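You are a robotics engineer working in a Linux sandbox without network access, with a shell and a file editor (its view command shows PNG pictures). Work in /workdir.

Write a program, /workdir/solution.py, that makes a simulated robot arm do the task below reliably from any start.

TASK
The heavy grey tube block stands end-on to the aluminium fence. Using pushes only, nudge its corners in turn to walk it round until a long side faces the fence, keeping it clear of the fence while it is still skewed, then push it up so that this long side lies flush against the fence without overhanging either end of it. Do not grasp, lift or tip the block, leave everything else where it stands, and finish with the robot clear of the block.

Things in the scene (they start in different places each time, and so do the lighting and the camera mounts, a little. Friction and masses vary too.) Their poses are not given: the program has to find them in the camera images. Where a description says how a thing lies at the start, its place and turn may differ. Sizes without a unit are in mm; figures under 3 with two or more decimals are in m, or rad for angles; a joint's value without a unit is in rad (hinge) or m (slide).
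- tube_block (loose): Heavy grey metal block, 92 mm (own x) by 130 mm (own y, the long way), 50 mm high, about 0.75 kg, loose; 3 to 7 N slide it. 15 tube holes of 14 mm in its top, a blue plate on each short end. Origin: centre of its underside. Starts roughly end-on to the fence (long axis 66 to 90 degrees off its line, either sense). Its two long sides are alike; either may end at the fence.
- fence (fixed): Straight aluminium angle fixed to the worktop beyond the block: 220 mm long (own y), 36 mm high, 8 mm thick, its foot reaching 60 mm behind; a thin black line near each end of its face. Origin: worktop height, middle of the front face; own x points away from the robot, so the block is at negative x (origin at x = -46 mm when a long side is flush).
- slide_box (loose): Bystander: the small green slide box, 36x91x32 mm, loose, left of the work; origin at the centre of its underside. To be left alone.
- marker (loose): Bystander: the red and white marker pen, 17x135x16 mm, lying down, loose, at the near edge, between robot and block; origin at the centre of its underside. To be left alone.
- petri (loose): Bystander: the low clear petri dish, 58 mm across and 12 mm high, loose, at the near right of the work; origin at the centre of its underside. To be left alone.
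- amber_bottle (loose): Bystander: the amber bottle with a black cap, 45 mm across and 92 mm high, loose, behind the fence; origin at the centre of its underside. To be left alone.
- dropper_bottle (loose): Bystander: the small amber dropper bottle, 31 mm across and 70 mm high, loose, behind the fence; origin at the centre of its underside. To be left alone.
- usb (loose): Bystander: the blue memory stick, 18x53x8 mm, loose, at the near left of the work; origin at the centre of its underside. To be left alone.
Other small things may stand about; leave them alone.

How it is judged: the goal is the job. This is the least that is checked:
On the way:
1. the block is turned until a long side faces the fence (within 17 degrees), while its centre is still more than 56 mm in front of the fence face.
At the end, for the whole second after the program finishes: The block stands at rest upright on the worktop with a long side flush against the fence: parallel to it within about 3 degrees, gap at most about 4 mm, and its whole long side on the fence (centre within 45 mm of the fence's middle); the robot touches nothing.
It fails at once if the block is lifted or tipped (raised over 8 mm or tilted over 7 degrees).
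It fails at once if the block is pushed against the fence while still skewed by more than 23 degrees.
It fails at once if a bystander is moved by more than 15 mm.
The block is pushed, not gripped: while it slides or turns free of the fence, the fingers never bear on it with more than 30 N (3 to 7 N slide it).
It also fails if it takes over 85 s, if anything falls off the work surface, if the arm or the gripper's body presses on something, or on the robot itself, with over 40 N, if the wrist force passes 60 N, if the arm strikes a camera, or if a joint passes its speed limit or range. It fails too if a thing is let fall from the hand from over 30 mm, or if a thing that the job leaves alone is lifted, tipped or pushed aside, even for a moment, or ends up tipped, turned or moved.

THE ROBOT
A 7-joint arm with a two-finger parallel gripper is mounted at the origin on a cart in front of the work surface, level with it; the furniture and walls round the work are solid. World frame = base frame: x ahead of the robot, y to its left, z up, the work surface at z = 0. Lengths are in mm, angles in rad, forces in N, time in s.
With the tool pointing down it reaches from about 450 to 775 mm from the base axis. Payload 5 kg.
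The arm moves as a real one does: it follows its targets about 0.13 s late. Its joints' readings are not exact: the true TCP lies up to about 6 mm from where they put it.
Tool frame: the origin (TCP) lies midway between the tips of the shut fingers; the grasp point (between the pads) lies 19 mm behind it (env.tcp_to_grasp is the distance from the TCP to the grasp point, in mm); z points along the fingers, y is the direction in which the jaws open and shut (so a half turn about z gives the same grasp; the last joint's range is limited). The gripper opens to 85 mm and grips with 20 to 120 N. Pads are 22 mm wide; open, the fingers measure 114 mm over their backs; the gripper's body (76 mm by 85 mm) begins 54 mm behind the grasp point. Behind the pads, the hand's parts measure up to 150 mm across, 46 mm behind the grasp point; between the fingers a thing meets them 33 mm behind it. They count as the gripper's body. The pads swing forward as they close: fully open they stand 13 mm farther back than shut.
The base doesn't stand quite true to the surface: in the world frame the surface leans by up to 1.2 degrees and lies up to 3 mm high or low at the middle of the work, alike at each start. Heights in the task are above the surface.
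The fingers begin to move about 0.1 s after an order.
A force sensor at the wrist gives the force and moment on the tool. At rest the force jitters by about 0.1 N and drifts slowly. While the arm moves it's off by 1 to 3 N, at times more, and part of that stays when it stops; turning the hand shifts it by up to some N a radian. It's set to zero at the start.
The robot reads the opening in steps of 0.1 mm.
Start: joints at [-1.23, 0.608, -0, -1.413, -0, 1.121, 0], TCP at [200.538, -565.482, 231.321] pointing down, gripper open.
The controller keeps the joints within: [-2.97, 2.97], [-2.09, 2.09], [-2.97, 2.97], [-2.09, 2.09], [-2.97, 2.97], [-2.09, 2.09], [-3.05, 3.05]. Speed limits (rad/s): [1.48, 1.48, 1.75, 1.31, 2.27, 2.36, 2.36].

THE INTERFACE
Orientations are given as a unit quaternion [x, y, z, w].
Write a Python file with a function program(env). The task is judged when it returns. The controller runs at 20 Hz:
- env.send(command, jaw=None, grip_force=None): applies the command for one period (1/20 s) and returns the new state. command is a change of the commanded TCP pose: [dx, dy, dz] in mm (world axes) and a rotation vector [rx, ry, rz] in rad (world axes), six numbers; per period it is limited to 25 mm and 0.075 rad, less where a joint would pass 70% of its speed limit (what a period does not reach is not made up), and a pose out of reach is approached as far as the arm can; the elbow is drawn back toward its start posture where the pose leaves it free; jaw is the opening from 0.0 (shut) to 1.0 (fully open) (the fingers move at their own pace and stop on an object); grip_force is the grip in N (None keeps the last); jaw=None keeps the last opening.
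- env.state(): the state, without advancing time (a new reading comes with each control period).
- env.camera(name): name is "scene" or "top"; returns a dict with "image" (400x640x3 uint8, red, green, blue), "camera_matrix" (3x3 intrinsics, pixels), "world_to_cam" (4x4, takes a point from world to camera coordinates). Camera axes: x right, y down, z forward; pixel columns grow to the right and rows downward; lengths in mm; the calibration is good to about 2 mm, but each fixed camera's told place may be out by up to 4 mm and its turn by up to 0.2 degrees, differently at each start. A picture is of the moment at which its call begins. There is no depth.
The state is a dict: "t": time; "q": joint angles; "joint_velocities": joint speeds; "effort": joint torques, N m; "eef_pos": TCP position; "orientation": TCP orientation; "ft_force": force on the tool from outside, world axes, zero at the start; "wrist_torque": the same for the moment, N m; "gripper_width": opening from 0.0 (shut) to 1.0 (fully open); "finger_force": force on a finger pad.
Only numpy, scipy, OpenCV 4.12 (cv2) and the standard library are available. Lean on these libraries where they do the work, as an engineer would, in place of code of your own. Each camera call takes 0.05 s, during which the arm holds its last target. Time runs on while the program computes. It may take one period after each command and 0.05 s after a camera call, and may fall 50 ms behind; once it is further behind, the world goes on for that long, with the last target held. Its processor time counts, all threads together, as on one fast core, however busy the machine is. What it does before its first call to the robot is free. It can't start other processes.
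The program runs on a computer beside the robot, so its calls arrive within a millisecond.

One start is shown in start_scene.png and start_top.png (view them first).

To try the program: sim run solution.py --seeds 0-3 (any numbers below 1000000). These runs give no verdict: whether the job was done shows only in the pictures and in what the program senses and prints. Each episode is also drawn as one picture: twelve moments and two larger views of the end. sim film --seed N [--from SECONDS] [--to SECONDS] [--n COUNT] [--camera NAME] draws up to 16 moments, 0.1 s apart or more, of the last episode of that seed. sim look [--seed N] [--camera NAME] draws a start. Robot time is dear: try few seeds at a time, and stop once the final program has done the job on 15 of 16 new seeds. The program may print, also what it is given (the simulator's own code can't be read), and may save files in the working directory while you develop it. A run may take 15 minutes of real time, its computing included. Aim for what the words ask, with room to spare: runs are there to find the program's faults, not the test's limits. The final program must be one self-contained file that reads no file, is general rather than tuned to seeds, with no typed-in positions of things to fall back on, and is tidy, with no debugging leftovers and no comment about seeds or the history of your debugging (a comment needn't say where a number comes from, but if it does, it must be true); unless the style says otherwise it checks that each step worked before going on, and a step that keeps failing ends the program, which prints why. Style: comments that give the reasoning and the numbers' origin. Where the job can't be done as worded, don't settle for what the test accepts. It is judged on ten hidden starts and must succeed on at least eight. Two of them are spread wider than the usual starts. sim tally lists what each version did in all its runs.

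View /workdir/start_scene.png

View /workdir/start_top.png

```bash
cd /workdir; ls -la; sim --help; sim run --help; sim look --help; sim film --help; nproc; python3 -c "import cv2,scipy,numpy;print(cv2.__version__,scipy.__version__,numpy.__version__)"
```

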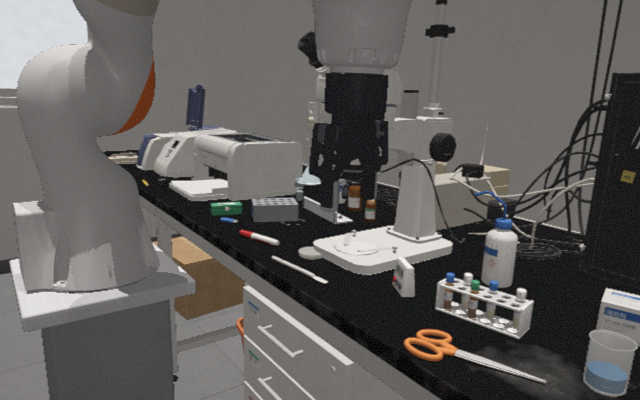

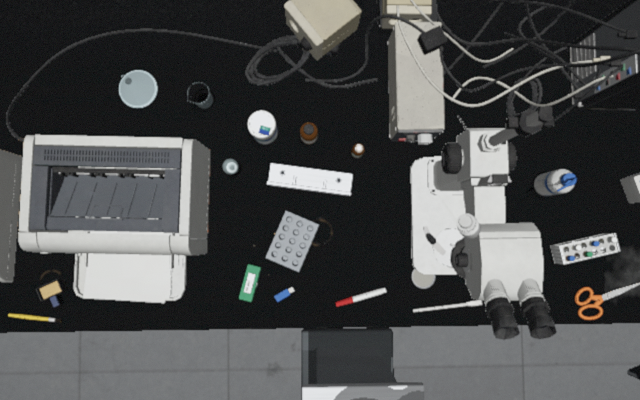

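```text
total 848
drwxr-xr-x  3 agent agent   4096 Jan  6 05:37 .
drwxr-xr-x 23 root  root    4096 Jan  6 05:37 ..
drwxr-xr-x  2 agent agent   4096 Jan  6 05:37 pics
-rw-r--r--  1 agent agent 444221 Jan  1  1970 start_scene.png
-rw-r--r--  1 agent agent 406113 Jan  1  1970 start_top.png
usage: sim [-h] {run,look,film,tally} ...

positional arguments:
  {run,look,film,tally}

options:
  -h, --help            show this help message and exit
usage: sim run [-h] [--seeds SEEDS] [--film] program

positional arguments:
  program

options:
  -h, --help     show this help message and exit
  --seeds SEEDS
  --film
usage: sim look [-h] [--seed SEED] [--camera CAMERA]

options:
  -h, --help       show this help message and exit
  --seed SEED
  --camera CAMERA
usage: sim film [-h] [--seed SEED] [--from START] [--to STOP] [--n N]
                [--camera CAMERA]

options:
  -h, --help       show this help message and exit
  --seed SEED
  --from START
  --to STOP
  --n N
  --camera CAMERA
4
4.12.0 1.16.1 2.3.5
```

```bash
cd /workdir; mkdir -p dev; cat > dev/grab.py <<'E'
import numpy as np, pickle, time, os
def program(env):
    d={}
    d['top']=[env.camera('top') for i in range(4)]
    d['scene']=[env.camera('scene') for i in range(4)]
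    d['state']=env.state()
    n=len([f for f in os.listdir('/workdir/dev') if f.startswith('g_')])
    pickle.dump(d,open('/workdir/dev/g_%d_%d.pkl'%(n,int(abs(d['top'][0]['world_to_cam'][0,3])*100)),'wb'))
    np.set_printoptions(precision=3,suppress=True)
    for c in ('top','scene'):
        print(d[c][0]['camera_matrix'],np.linalg.inv(d[c][0]['world_to_cam']))
    print(d['state'], env.tcp_to_grasp, [a for a in dir(env) if a[0]!='_'])
E
sim run dev/grab.py --seeds 0-5; ls dev pics
```

```text
seed 0: ran (1.7 s)
  peaks (forces smoothed over 0.04 s; joint_speed as a share of its limit): {'wrist_N': 0.04, 'joint_speed': 0.0}
  printed:
    [[510.743   0.    319.793]
     [  0.    510.743 201.881]
     [  0.      0.      1.   ]] [[   0.004   -0.997    0.08   535.09 ]
     [  -1.      -0.005   -0.009  143.455]
     [   0.009   -0.08    -0.997 1347.444]
     [   0.       0.       0.       1.   ]]
    [[472.013   0.    319.954]
     [  0.    472.013 206.44 ]
     [  0.      0.      1.   ]] [[    0.819    -0.143     0.555  -176.373]
     [   -0.573    -0.166     0.803 -1046.219]
     [   -0.022    -0.976    -0.218   349.951]
     [    0.        0.        0.        1.   ]]
    {'t': 0.4, 'q': array([-1.23 ,  0.608, -0.   , -1.413, -0.   ,  1.121,  0.   ]), 'joint_velocities': array([ 0.002,  0.   , -0.001,  0.   ,  0.001, -0.001, -0.001]), 'effort': array([ -0.115, -58.518,  -0.592,  23.837,  -0.645,   0.012,  -0.007]), 'eef_pos': array([ 200.538, -565.481,  231.321]), 'orientation': array([ 0.817, -0.577, -0.   , -0.   ]), 'ft_force': array([0.026, 0.035, 0.011]), 'wrist_torque': array([0.   , 0.004, 0.01 ]), 'finger_force': 0.0, 'gripper_width': 0.999519906323185} 18.700000000000003 ['PlanningError', 'camera', 'send', 'state', 'tcp_to_grasp']
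seed 1: ran (1.7 s)
  peaks (forces smoothed over 0.04 s; joint_speed as a share of its limit): {'wrist_N': 0.04, 'joint_speed': 0.0}
  printed:
    [[510.743   0.    319.793]
     [  0.    510.743 201.881]
     [  0.      0.      1.   ]] [[  -0.019   -0.998    0.055  537.352]
     [  -1.       0.019   -0.015  131.988]
     [   0.014   -0.056   -0.998 1344.642]
     [   0.       0.       0.       1.   ]]
    [[472.013   0.    319.954]
     [  0.    472.013 206.44 ]
     [  0.      0.      1.   ]] [[    0.819    -0.123     0.561  -161.087]
     [   -0.574    -0.185     0.798 -1028.385]
     [    0.005    -0.975    -0.222   354.472]
     [    0.        0.        0.        1.   ]]
    {'t': 0.4, 'q': array([-1.23 ,  0.608,  0.   , -1.413, -0.   ,  1.121,  0.   ]), 'joint_velocities': array([ 0.   , -0.   , -0.002, -0.001,  0.002, -0.002,  0.   ]), 'effort': array([ -0.097, -58.512,  -0.58 ,  23.835,  -0.64 ,  -0.01 ,  -0.011]), 'eef_pos': array([ 200.541, -565.481,  231.321]), 'orientation': array([ 0.817, -0.577, -0.   , -0.   ]), 'ft_force': array([ 0.113,  0.016, -0.055]), 'wrist_torque': array([-0.006, -0.001,  0.012]), 'finger_force': 0.0, 'gripper_width': 0.999519906323185} 18.700000000000003 ['PlanningError', 'camera', 'send', 'state', 'tcp_to_grasp']
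seed 2: ran (1.7 s)
  peaks (forces smoothed over 0.04 s; joint_speed as a share of its limit): {'wrist_N': 0.04, 'joint_speed': 0.0}
  printed:
    [[510.743   0.    319.793]
     [  0.    510.743 201.881]
     [  0.      0.      1.   ]] [[  -0.029   -0.997    0.076  521.753]
     [  -1.       0.029   -0.005  125.615]
     [   0.003   -0.077   -0.997 1371.255]
     [   0.       0.       0.       1.   ]]
    [[472.013   0.    319.954]
     [  0.    472.013 206.44 ]
     [  0.      0.      1.   ]] [[    0.821    -0.119     0.558  -180.444]
     [   -0.571    -0.193     0.798 -1048.053]
     [    0.013    -0.974    -0.226   360.521]
     [    0.        0.        0.        1.   ]]
    {'t': 0.4, 'q': array([-1.23 ,  0.608,  0.   , -1.413,  0.   ,  1.121, -0.   ]), 'joint_velocities': array([ 0.001, -0.   ,  0.001,  0.   , -0.   , -0.001, -0.   ]), 'effort': array([ -0.095, -58.51 ,  -0.579,  23.838,  -0.639,   0.02 ,   0.007]), 'eef_pos': array([ 200.538, -565.482,  231.321]), 'orientation': array([ 0.817, -0.577, -0.   , -0.   ]), 'ft_force': array([ 0.096, -0.083,  0.003]), 'wrist_torque': array([0.008, 0.007, 0.01 ]), 'finger_force': 0.0, 'gripper_width': 0.999519906323185} 18.700000000000003 ['PlanningError', 'camera', 'send', 'state', 'tcp_to_grasp']
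seed 3: ran (1.7 s)
  peaks (forces smoothed over 0.04 s; joint_speed as a share of its limit): {'wrist_N': 0.04, 'joint_speed': 0.0}
  printed:
    [[510.743   0.    319.793]
     [  0.    510.743 201.881]
     [  0.      0.      1.   ]] [[  -0.013   -0.998    0.063  537.257]
     [  -1.       0.012   -0.004  125.031]
     [   0.003   -0.063   -0.998 1366.667]
     [   0.       0.       0.       1.   ]]
    [[472.013   0.    319.954]
     [  0.    472.013 206.44 ]
     [  0.      0.      1.   ]] [[    0.83     -0.097     0.549  -171.56 ]
     [   -0.557    -0.202     0.806 -1036.799]
     [    0.033    -0.975    -0.222   364.598]
     [    0.        0.        0.        1.   ]]
    {'t': 0.4, 'q': array([-1.23 ,  0.608, -0.   , -1.413, -0.   ,  1.121,  0.   ]), 'joint_velocities': array([-0.001,  0.001, -0.001, -0.001, -0.001,  0.001, -0.001]), 'effort': array([ -0.097, -58.518,  -0.602,  23.831,  -0.65 ,   0.001,   0.022]), 'eef_pos': array([ 200.536, -565.481,  231.32 ]), 'orientation': array([ 0.817, -0.577, -0.   , -0.   ]), 'ft_force': array([-0.031, -0.075, -0.02 ]), 'wrist_torque': array([ 0.001, -0.008, -0.011]), 'finger_force': 0.0, 'gripper_width': 0.999519906323185} 18.700000000000003 ['PlanningError', 'camera', 'send', 'state', 'tcp_to_grasp']
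seed 4: ran (1.7 s)
  peaks (forces smoothed over 0.04 s; joint_speed as a share of its limit): {'wrist_N': 0.04, 'joint_speed': 0.0}
  printed:
    [[510.743   0.    319.793]
     [  0.    510.743 201.881]
     [  0.      0.      1.   ]] [[  -0.032   -0.996    0.082  539.144]
     [  -0.999    0.03    -0.016  130.467]
     [   0.014   -0.083   -0.996 1342.133]
     [   0.       0.       0.       1.   ]]
    [[472.013   0.    319.954]
     [  0.    472.013 206.44 ]
     [  0.      0.      1.   ]] [[    0.819    -0.129     0.559  -164.901]
     [   -0.573    -0.206     0.793 -1025.312]
     [    0.013    -0.97     -0.243   374.299]
     [    0.        0.        0.        1.   ]]
    {'t': 0.4, 'q': array([-1.23 ,  0.608, -0.   , -1.413,  0.   ,  1.121,  0.   ]), 'joint_velocities': array([ 0.001, -0.001, -0.002,  0.001, -0.   , -0.001, -0.   ]), 'effort': array([ -0.103, -58.51 ,  -0.586,  23.831,  -0.651,   0.038,   0.01 ]), 'eef_pos': array([ 200.538, -565.482,  231.322]), 'orientation': array([ 0.817, -0.577, -0.   , -0.   ]), 'ft_force': array([ 0.012, -0.035,  0.02 ]), 'wrist_torque': array([ 0.   , -0.017, -0.002]), 'finger_force': 0.0, 'gripper_width': 0.999519906323185} 18.700000000000003 ['PlanningError', 'camera', 'send', 'state', 'tcp_to_grasp']
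seed 5: ran (1.7 s)
  peaks (forces smoothed over 0.04 s; joint_speed as a share of its limit): {'wrist_N': 0.04, 'joint_speed': 0.0}
  printed:
    [[510.743   0.    319.793]
     [  0.    510.743 201.881]
     [  0.      0.      1.   ]] [[  -0.019   -0.996    0.088  512.804]
     [  -1.       0.018   -0.011  131.229]
     [   0.009   -0.088   -0.996 1371.433]
     [   0.       0.       0.       1.   ]]
    [[472.013   0.    319.954]
     [  0.    472.013 206.44 ]
     [  0.      0.      1.   ]] [[    0.813    -0.125     0.568  -170.434]
     [   -0.582    -0.164     0.796 -1019.809]
     [   -0.006    -0.979    -0.206   351.882]
     [    0.        0.        0.        1.   ]]
    {'t': 0.4, 'q': array([-1.23 ,  0.608,  0.   , -1.413, -0.   ,  1.121, -0.   ]), 'joint_velocities': array([-0.001, -0.   , -0.   , -0.001, -0.001, -0.001, -0.   ]), 'effort': array([ -0.12 , -58.531,  -0.574,  23.838,  -0.632,   0.025,   0.006]), 'eef_pos': array([ 200.538, -565.483,  231.32 ]), 'orientation': array([ 0.817, -0.577, -0.   , -0.   ]), 'ft_force': array([ 0.058, -0.015, -0.027]), 'wrist_torque': array([-0.017, -0.008,  0.004]), 'finger_force': 0.0, 'gripper_width': 0.999519906323185} 18.700000000000003 ['PlanningError', 'camera', 'send', 'state', 'tcp_to_grasp']
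6 run
dev:
g_0_12898.pkl
g_1_12784.pkl
g_2_12339.pkl
g_3_13701.pkl
g_4_12928.pkl
g_5_12768.pkl
grab.py

pics:
```

```bash
cd /workdir; cat > dev/view.py <<'E'
import pickle,glob,cv2,numpy as np
T=[];S=[]
for f in sorted(glob.glob('dev/g_*.pkl')):
    d=pickle.load(open(f,'rb'))
    im=np.mean([c['image'] for c in d['top']],0).astype(np.uint8)
    T.append(cv2.resize(im[110:330,200:450,::-1],None,fx=2.6,fy=2.6,interpolation=cv2.INTER_CUBIC))
    im=np.mean([c['image'] for c in d['scene']],0).astype(np.uint8)
    S.append(cv2.resize(im[150:280,190:400,::-1],None,fx=3,fy=3,interpolation=cv2.INTER_CUBIC))
cv2.imwrite('dev/T.png',np.vstack([np.hstack(T[:3]),np.hstack(T[3:6])]))
cv2.imwrite('dev/S.png',np.vstack([np.hstack(S[:3]),np.hstack(S[3:6])]))
d=pickle.load(open(sorted(glob.glob('dev/g_*.pkl'))[0],'rb'))
cv2.imwrite('dev/Z.png',cv2.resize(d['top'][0]['image'][150:290,240:380,::-1],None,fx=8,fy=8,interpolation=cv2.INTER_NEAREST))
print(np.std([c['image'][150:290,240:380] for c in d['top']],0).mean())
E
python3 dev/view.py
```

View /workdir/dev/T.png

View /workdir/dev/S.png

View /workdir/dev/Z.png

```text
1.8633832041226586
```

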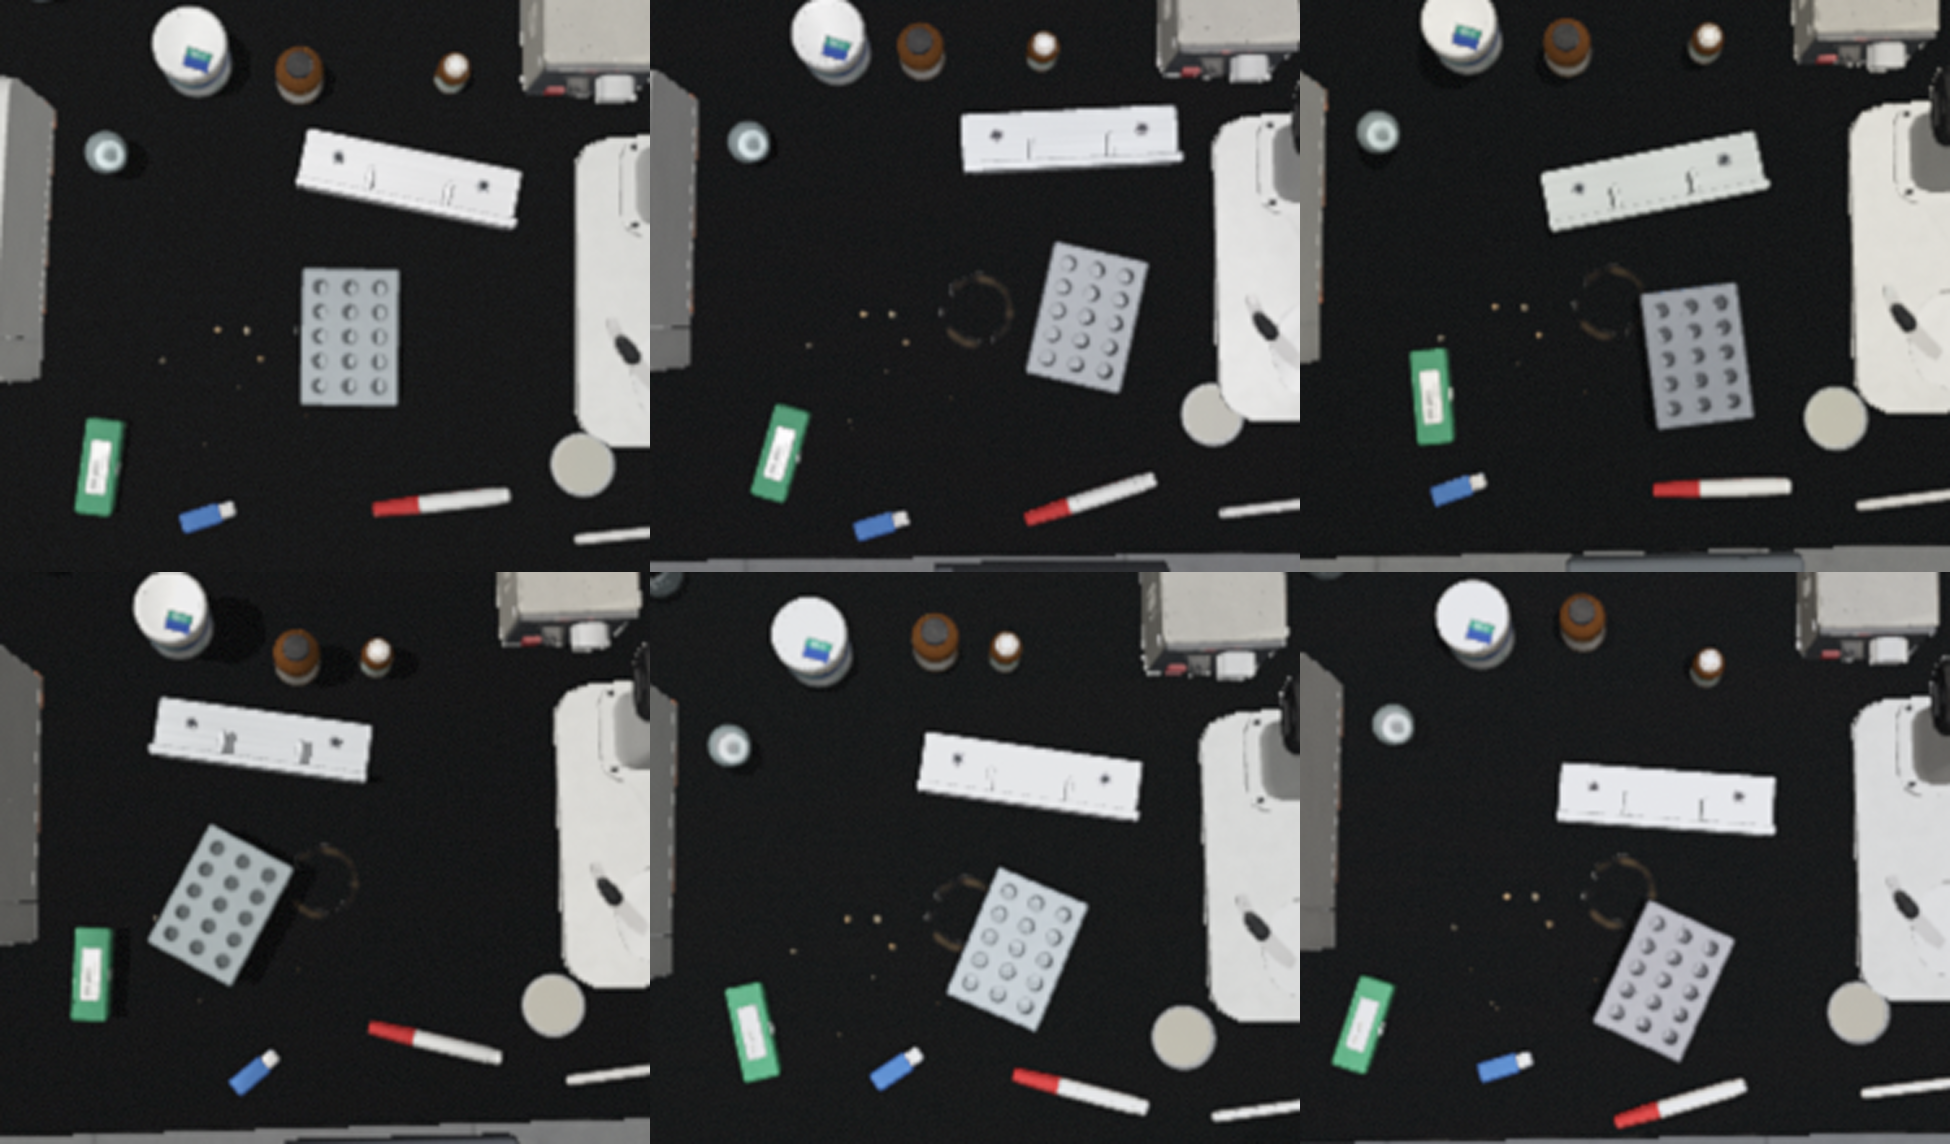

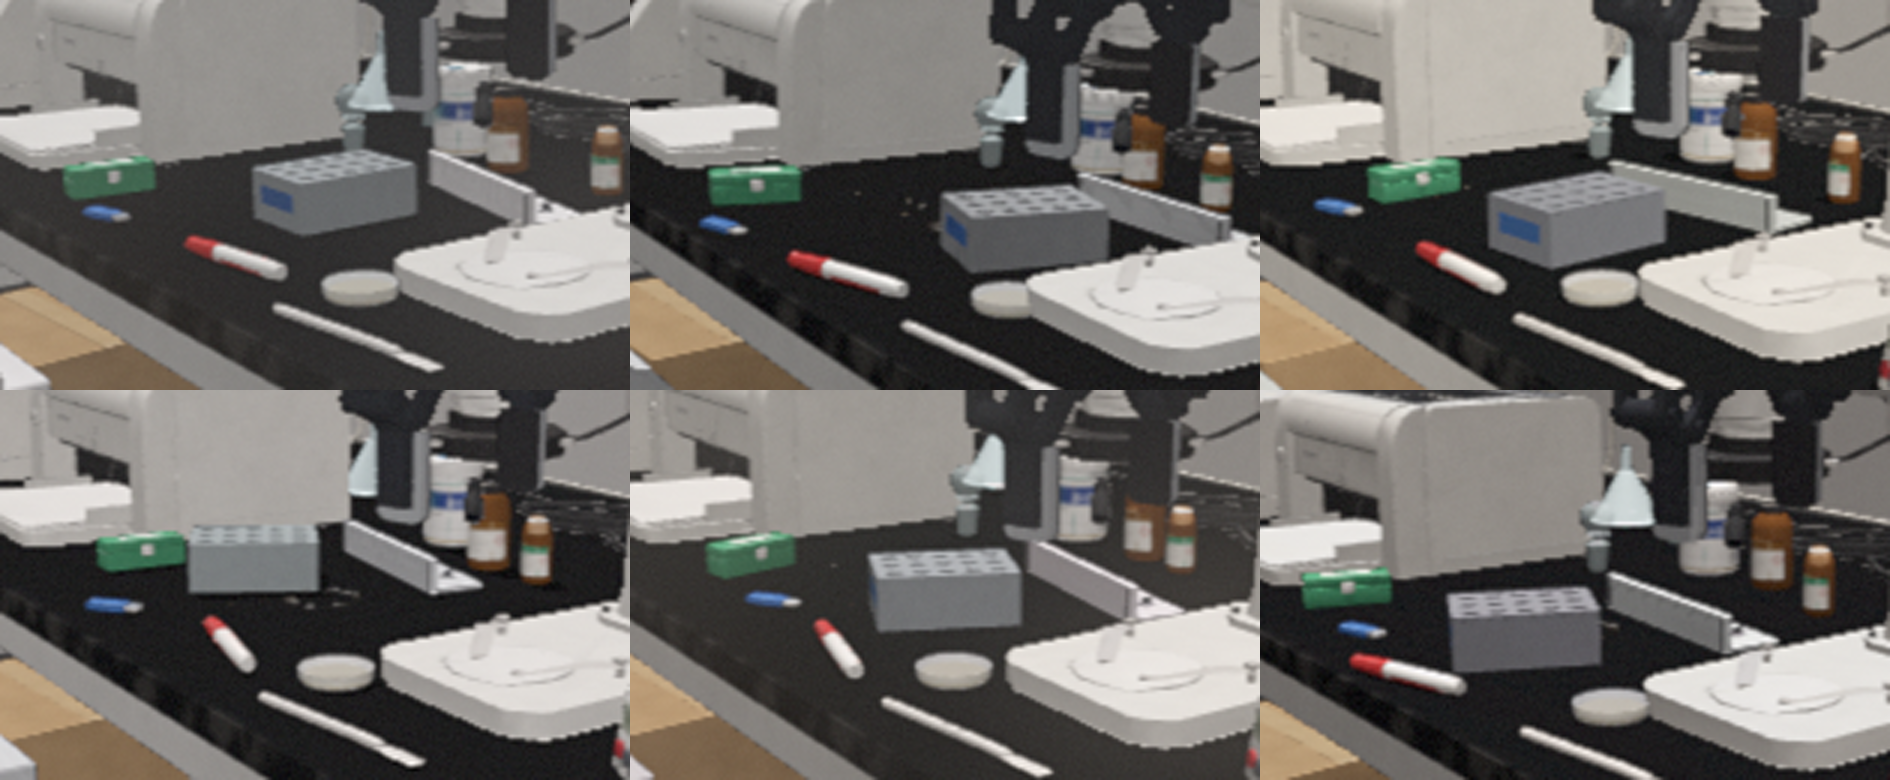

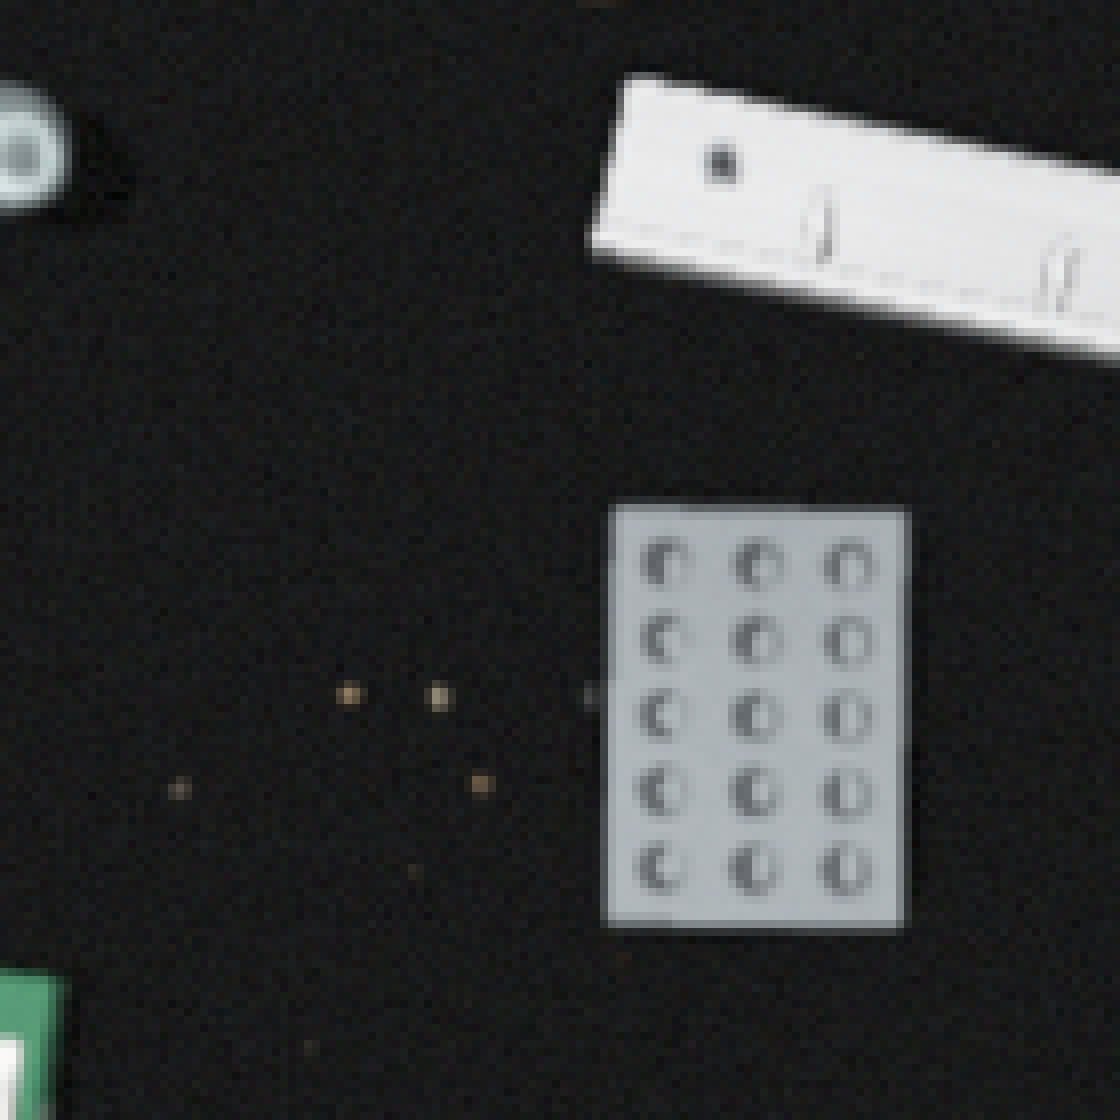

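```bash
cd /workdir; cat > dev/view2.py <<'E'
import pickle,glob,cv2,numpy as np
d=pickle.load(open(sorted(glob.glob('dev/g_*.pkl'))[0],'rb'))
out=[]
for c in('top','scene'):
    im=np.mean([k['image'] for k in d[c]],0)
    im=(255*(im/255)**0.6).astype(np.uint8)
    out.append(cv2.resize(im[:,280:640,::-1],None,fx=2.5,fy=2.5,interpolation=cv2.INTER_CUBIC))
cv2.imwrite('dev/M.png',np.hstack(out))
R=[]
for f in sorted(glob.glob('dev/g_*.pkl')):
    d=pickle.load(open(f,'rb'));c=d['top'][0]
    P=c['camera_matrix']@c['world_to_cam'][:3]
    A=np.array([[0,-1,950],[-1,0,450],[0,0,20],[0,0,1.]])
    im=cv2.warpPerspective(c['image'][...,::-1].copy(),P@A,(680,650),flags=cv2.WARP_INVERSE_MAP|cv2.INTER_LINEAR)
    for x in range(300,951,100): cv2.line(im,(0,950-x),(680,950-x),(0,90,0));cv2.putText(im,str(x),(0,950-x),0,.4,(0,255,255))
    for y in range(-200,451,100): cv2.line(im,(450-y,0),(450-y,650),(0,90,0));cv2.putText(im,str(y),(450-y,12),0,.4,(0,255,255))
    R.append(im)
cv2.imwrite('dev/R.png',np.vstack([np.hstack(R[:3]),np.hstack(R[3:6])]))
E
python3 dev/view2.py
```

View /workdir/dev/M.png

View /workdir/dev/R.png

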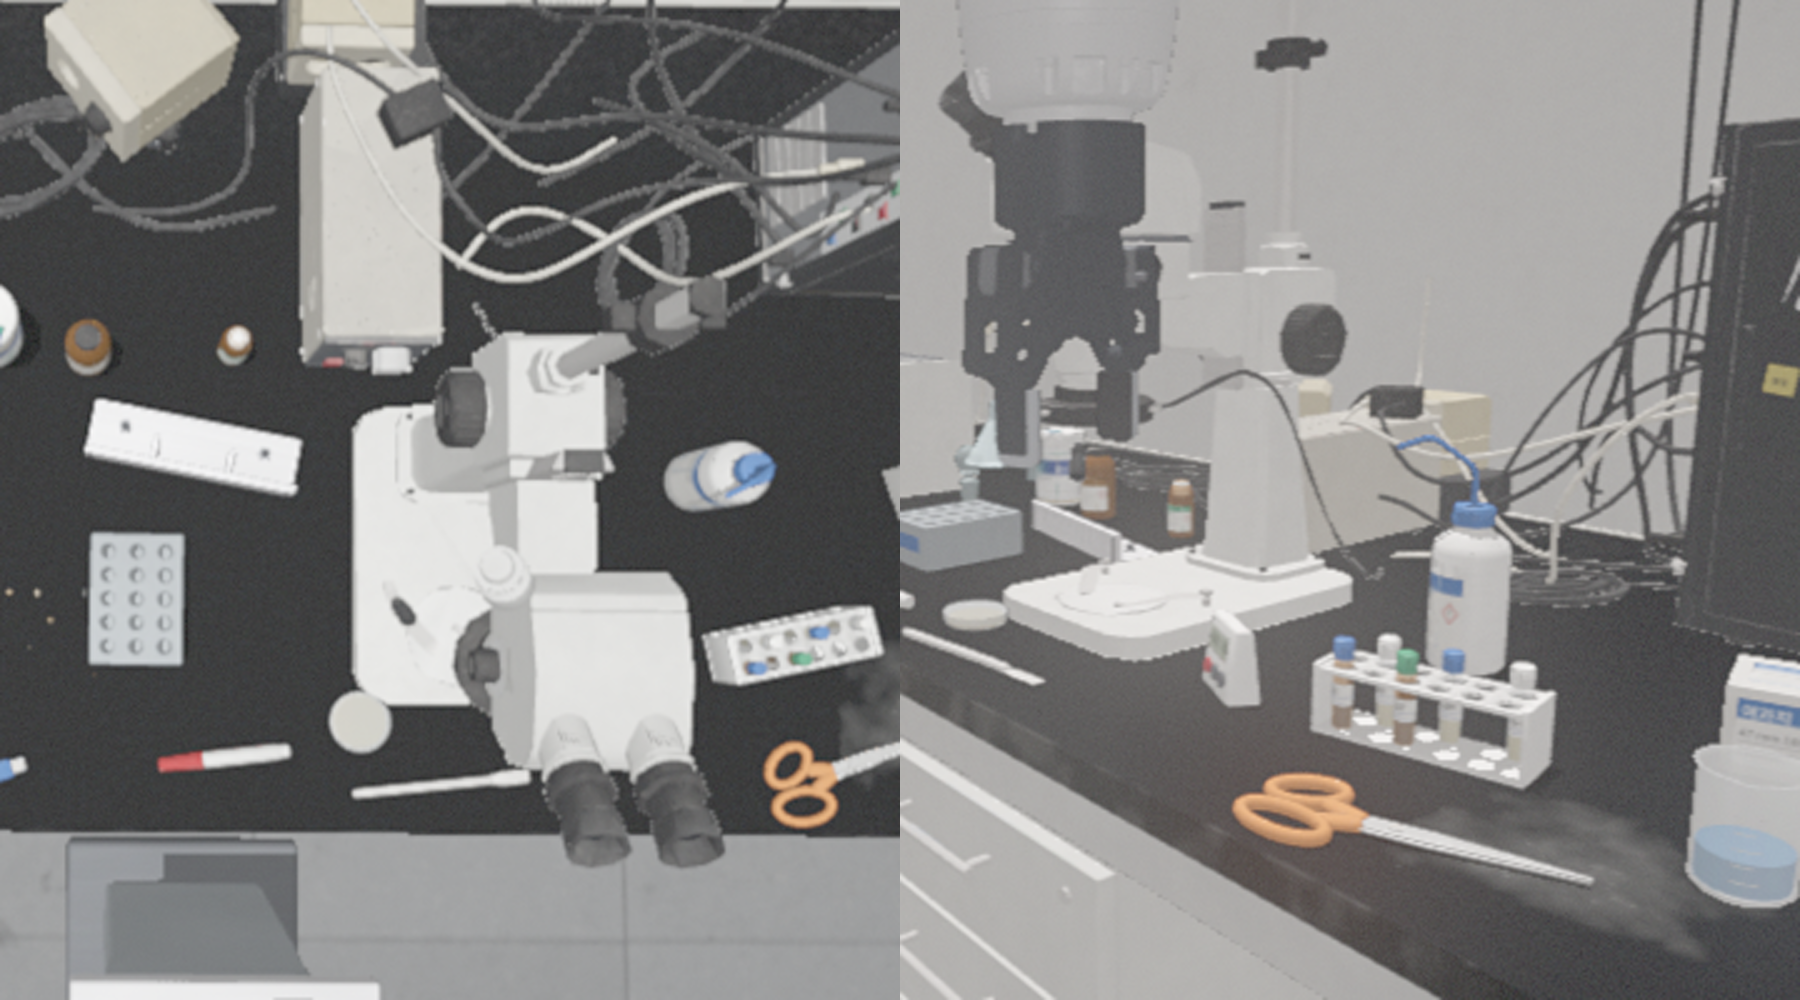

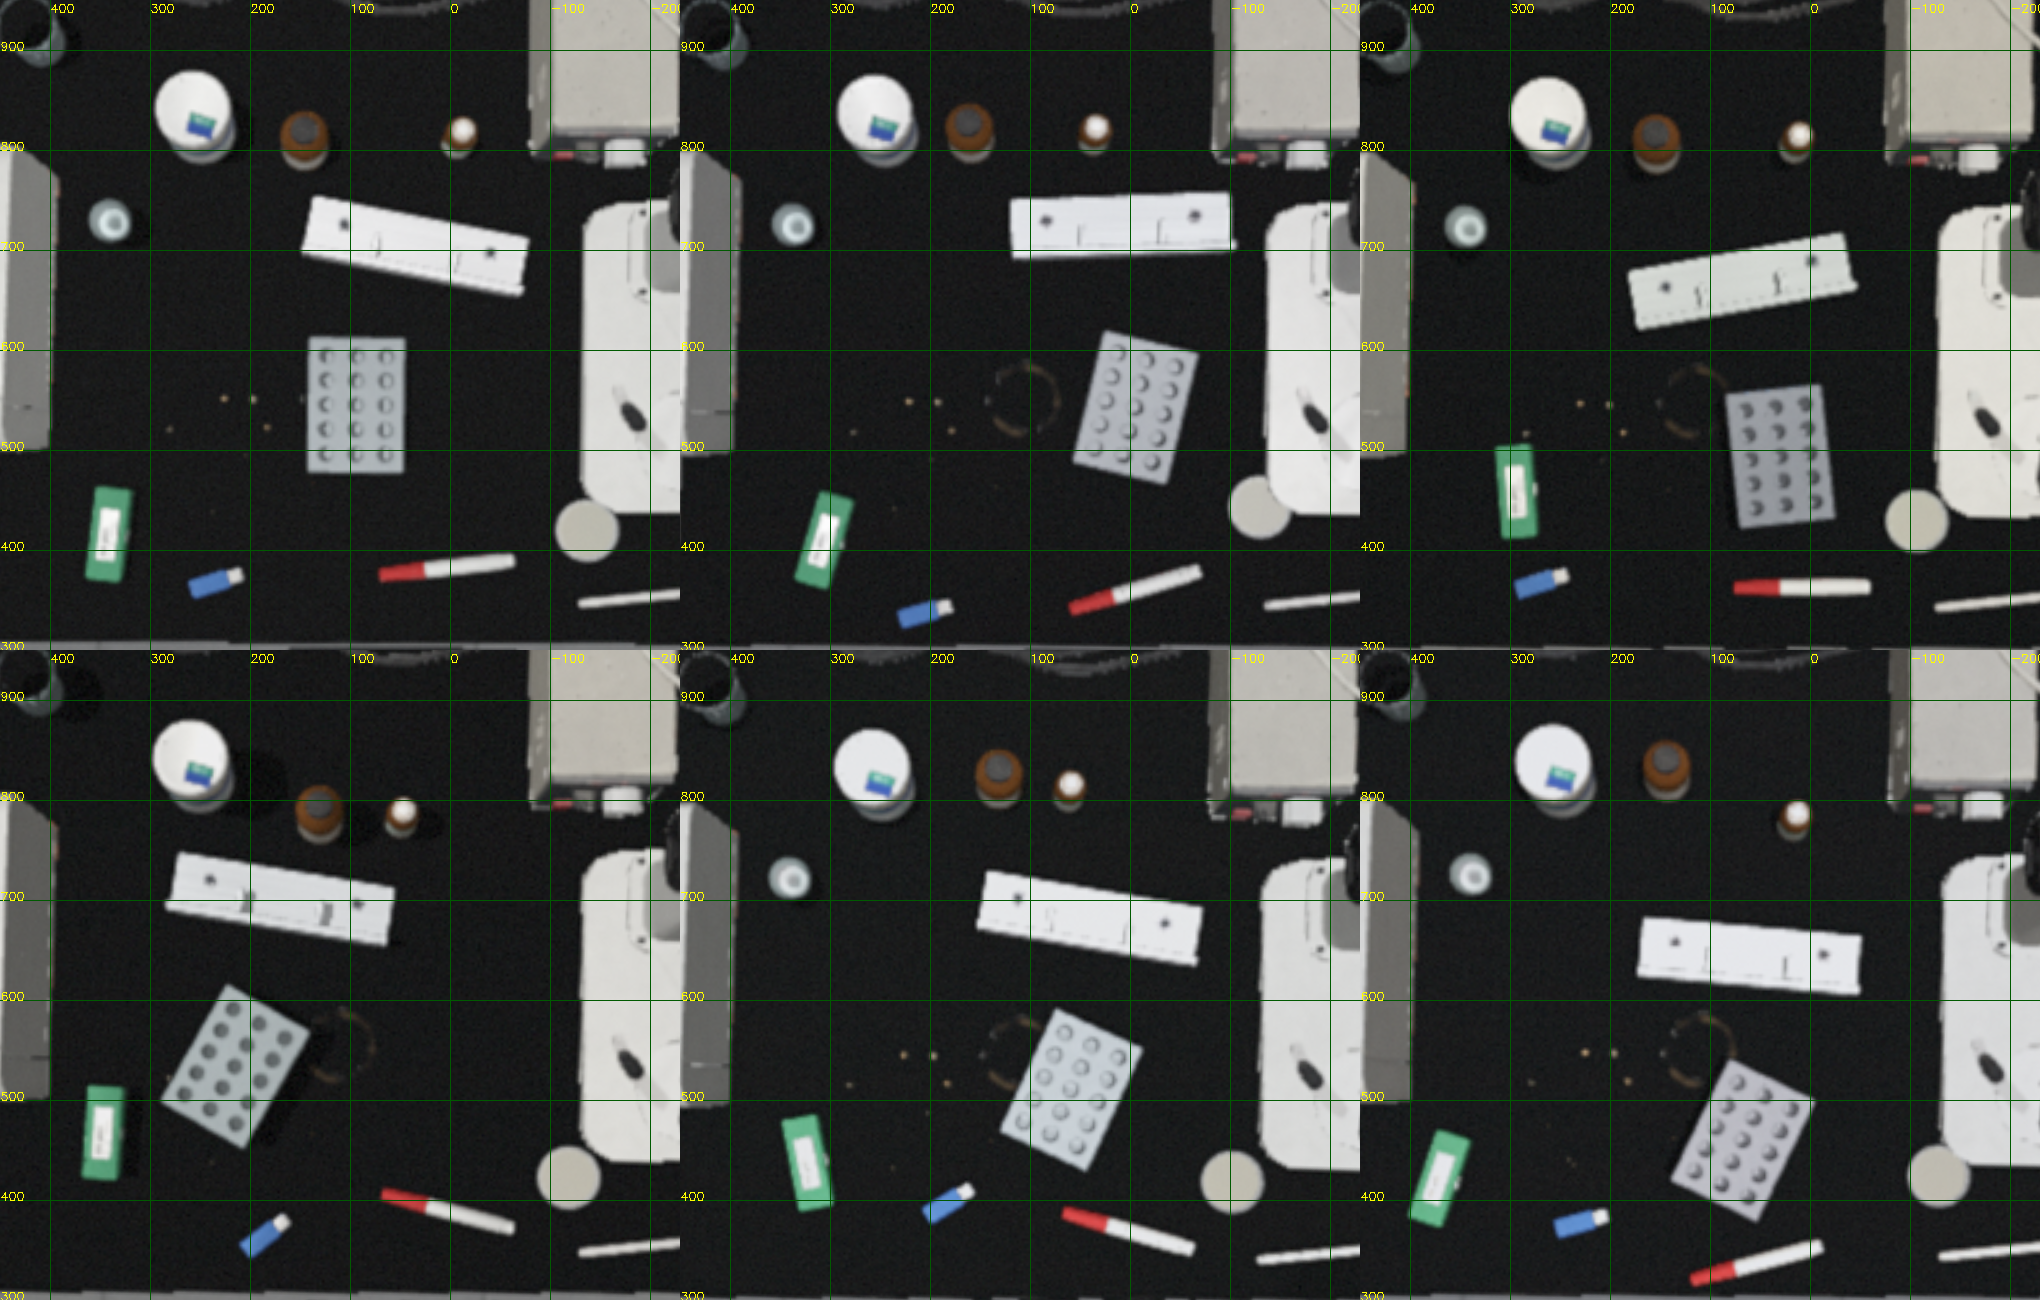

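```bash
cd /workdir; cat > dev/tri.py <<'E'
import pickle,glob,cv2,numpy as np
d=pickle.load(open(sorted(glob.glob('dev/g_*.pkl'))[0],'rb'))
P=[d[c][0]['camera_matrix']@d[c][0]['world_to_cam'][:3] for c in('top','scene')]
for n,a,b in [('eyeR',(690,850),(958,88)),('eyeL',(598,850),(958,88)),('knobR',(620,410),(1318,340)),('clamp',(670,320),(1290,52)),('headback',(685,590),(1190,155))]:
    a=np.array([280+a[0]/2.5,a[1]/2.5]);b=np.array([280+(b[0]-900)/2.5,b[1]/2.5])
    X=cv2.triangulatePoints(P[0],P[1],a,b)[:,0];X/=X[3]
    print(n,X[:3].round(),[( (p@X)[:2]/(p@X)[2]-q).round(1) for p,q in zip(P,(a,b))])
C=np.linalg.inv(d['top'][0]['world_to_cam'])
for n,a in [('knobL',(437,410)),('ring',(455,660)),('side port',(475,565)),('headL',(495,720)),('eyeL',(565,850))]:
    r=C[:3,:3]@np.linalg.inv(d['top'][0]['camera_matrix'])@[280+a[0]/2.5,a[1]/2.5,1]
    print(n,[(C[:3,3]+r*(z-C[2,3])/r[2]).round() for z in(150,250,350,450)])
for f in sorted(glob.glob('dev/g_*.pkl')):
    im=pickle.load(open(f,'rb'))['top'][0]['image'].max(2)[130:310,220:400]
    print(np.percentile(im,[5,50,75,80,85,90,95,99]))
E
python3 dev/tri.py
```

```text
eyeR [ 363. -254.  476.] [array([-4.8,  7. ]), array([ 8.9, -1.4])]
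eyeL [ 376. -199.  481.] [array([ 0.5, -0.7]), array([-0.8,  0.1])]
knobR [ 703. -310.  265.] [array([-1.4,  1.3]), array([ 1.9, -0.8])]
clamp [ 725. -238.  527.] [array([ 0.6, -0.5]), array([-0.6,  0.3])]
headback [ 550. -289.  426.] [array([ 0.3, -0.3]), array([-0.4,  0.1])]
knobL [array([ 723., -187.,  150.]), array([ 707., -159.,  250.]), array([ 692., -132.,  350.]), array([ 676., -104.,  450.])]
ring [array([ 487., -200.,  150.]), array([ 491., -171.,  250.]), array([ 495., -142.,  350.]), array([ 499., -114.,  450.])]
side port [array([ 576., -220.,  150.]), array([ 573., -190.,  250.]), array([ 569., -159.,  350.]), array([ 566., -129.,  450.])]
headL [array([ 432., -236.,  150.]), array([ 441., -204.,  250.]), array([ 449., -173.,  350.]), array([ 458., -141.,  450.])]
eyeL [array([ 313., -298.,  150.]), array([ 332., -262.,  250.]), array([ 350., -225.,  350.]), array([ 369., -188.,  450.])]
[ 21.  27.  30.  52. 138. 180. 223. 234.]
[ 21.  26.  29.  31. 107. 182. 217. 231.]
[ 19.  25.  28.  33. 112. 158. 209. 216.]
[ 18.  25.  28.  31. 100. 173. 209. 221.]
[ 23.  28.  31.  74. 173. 209. 231. 233.]
[ 23.  28.  31.  33. 107. 190. 226. 235.]
```

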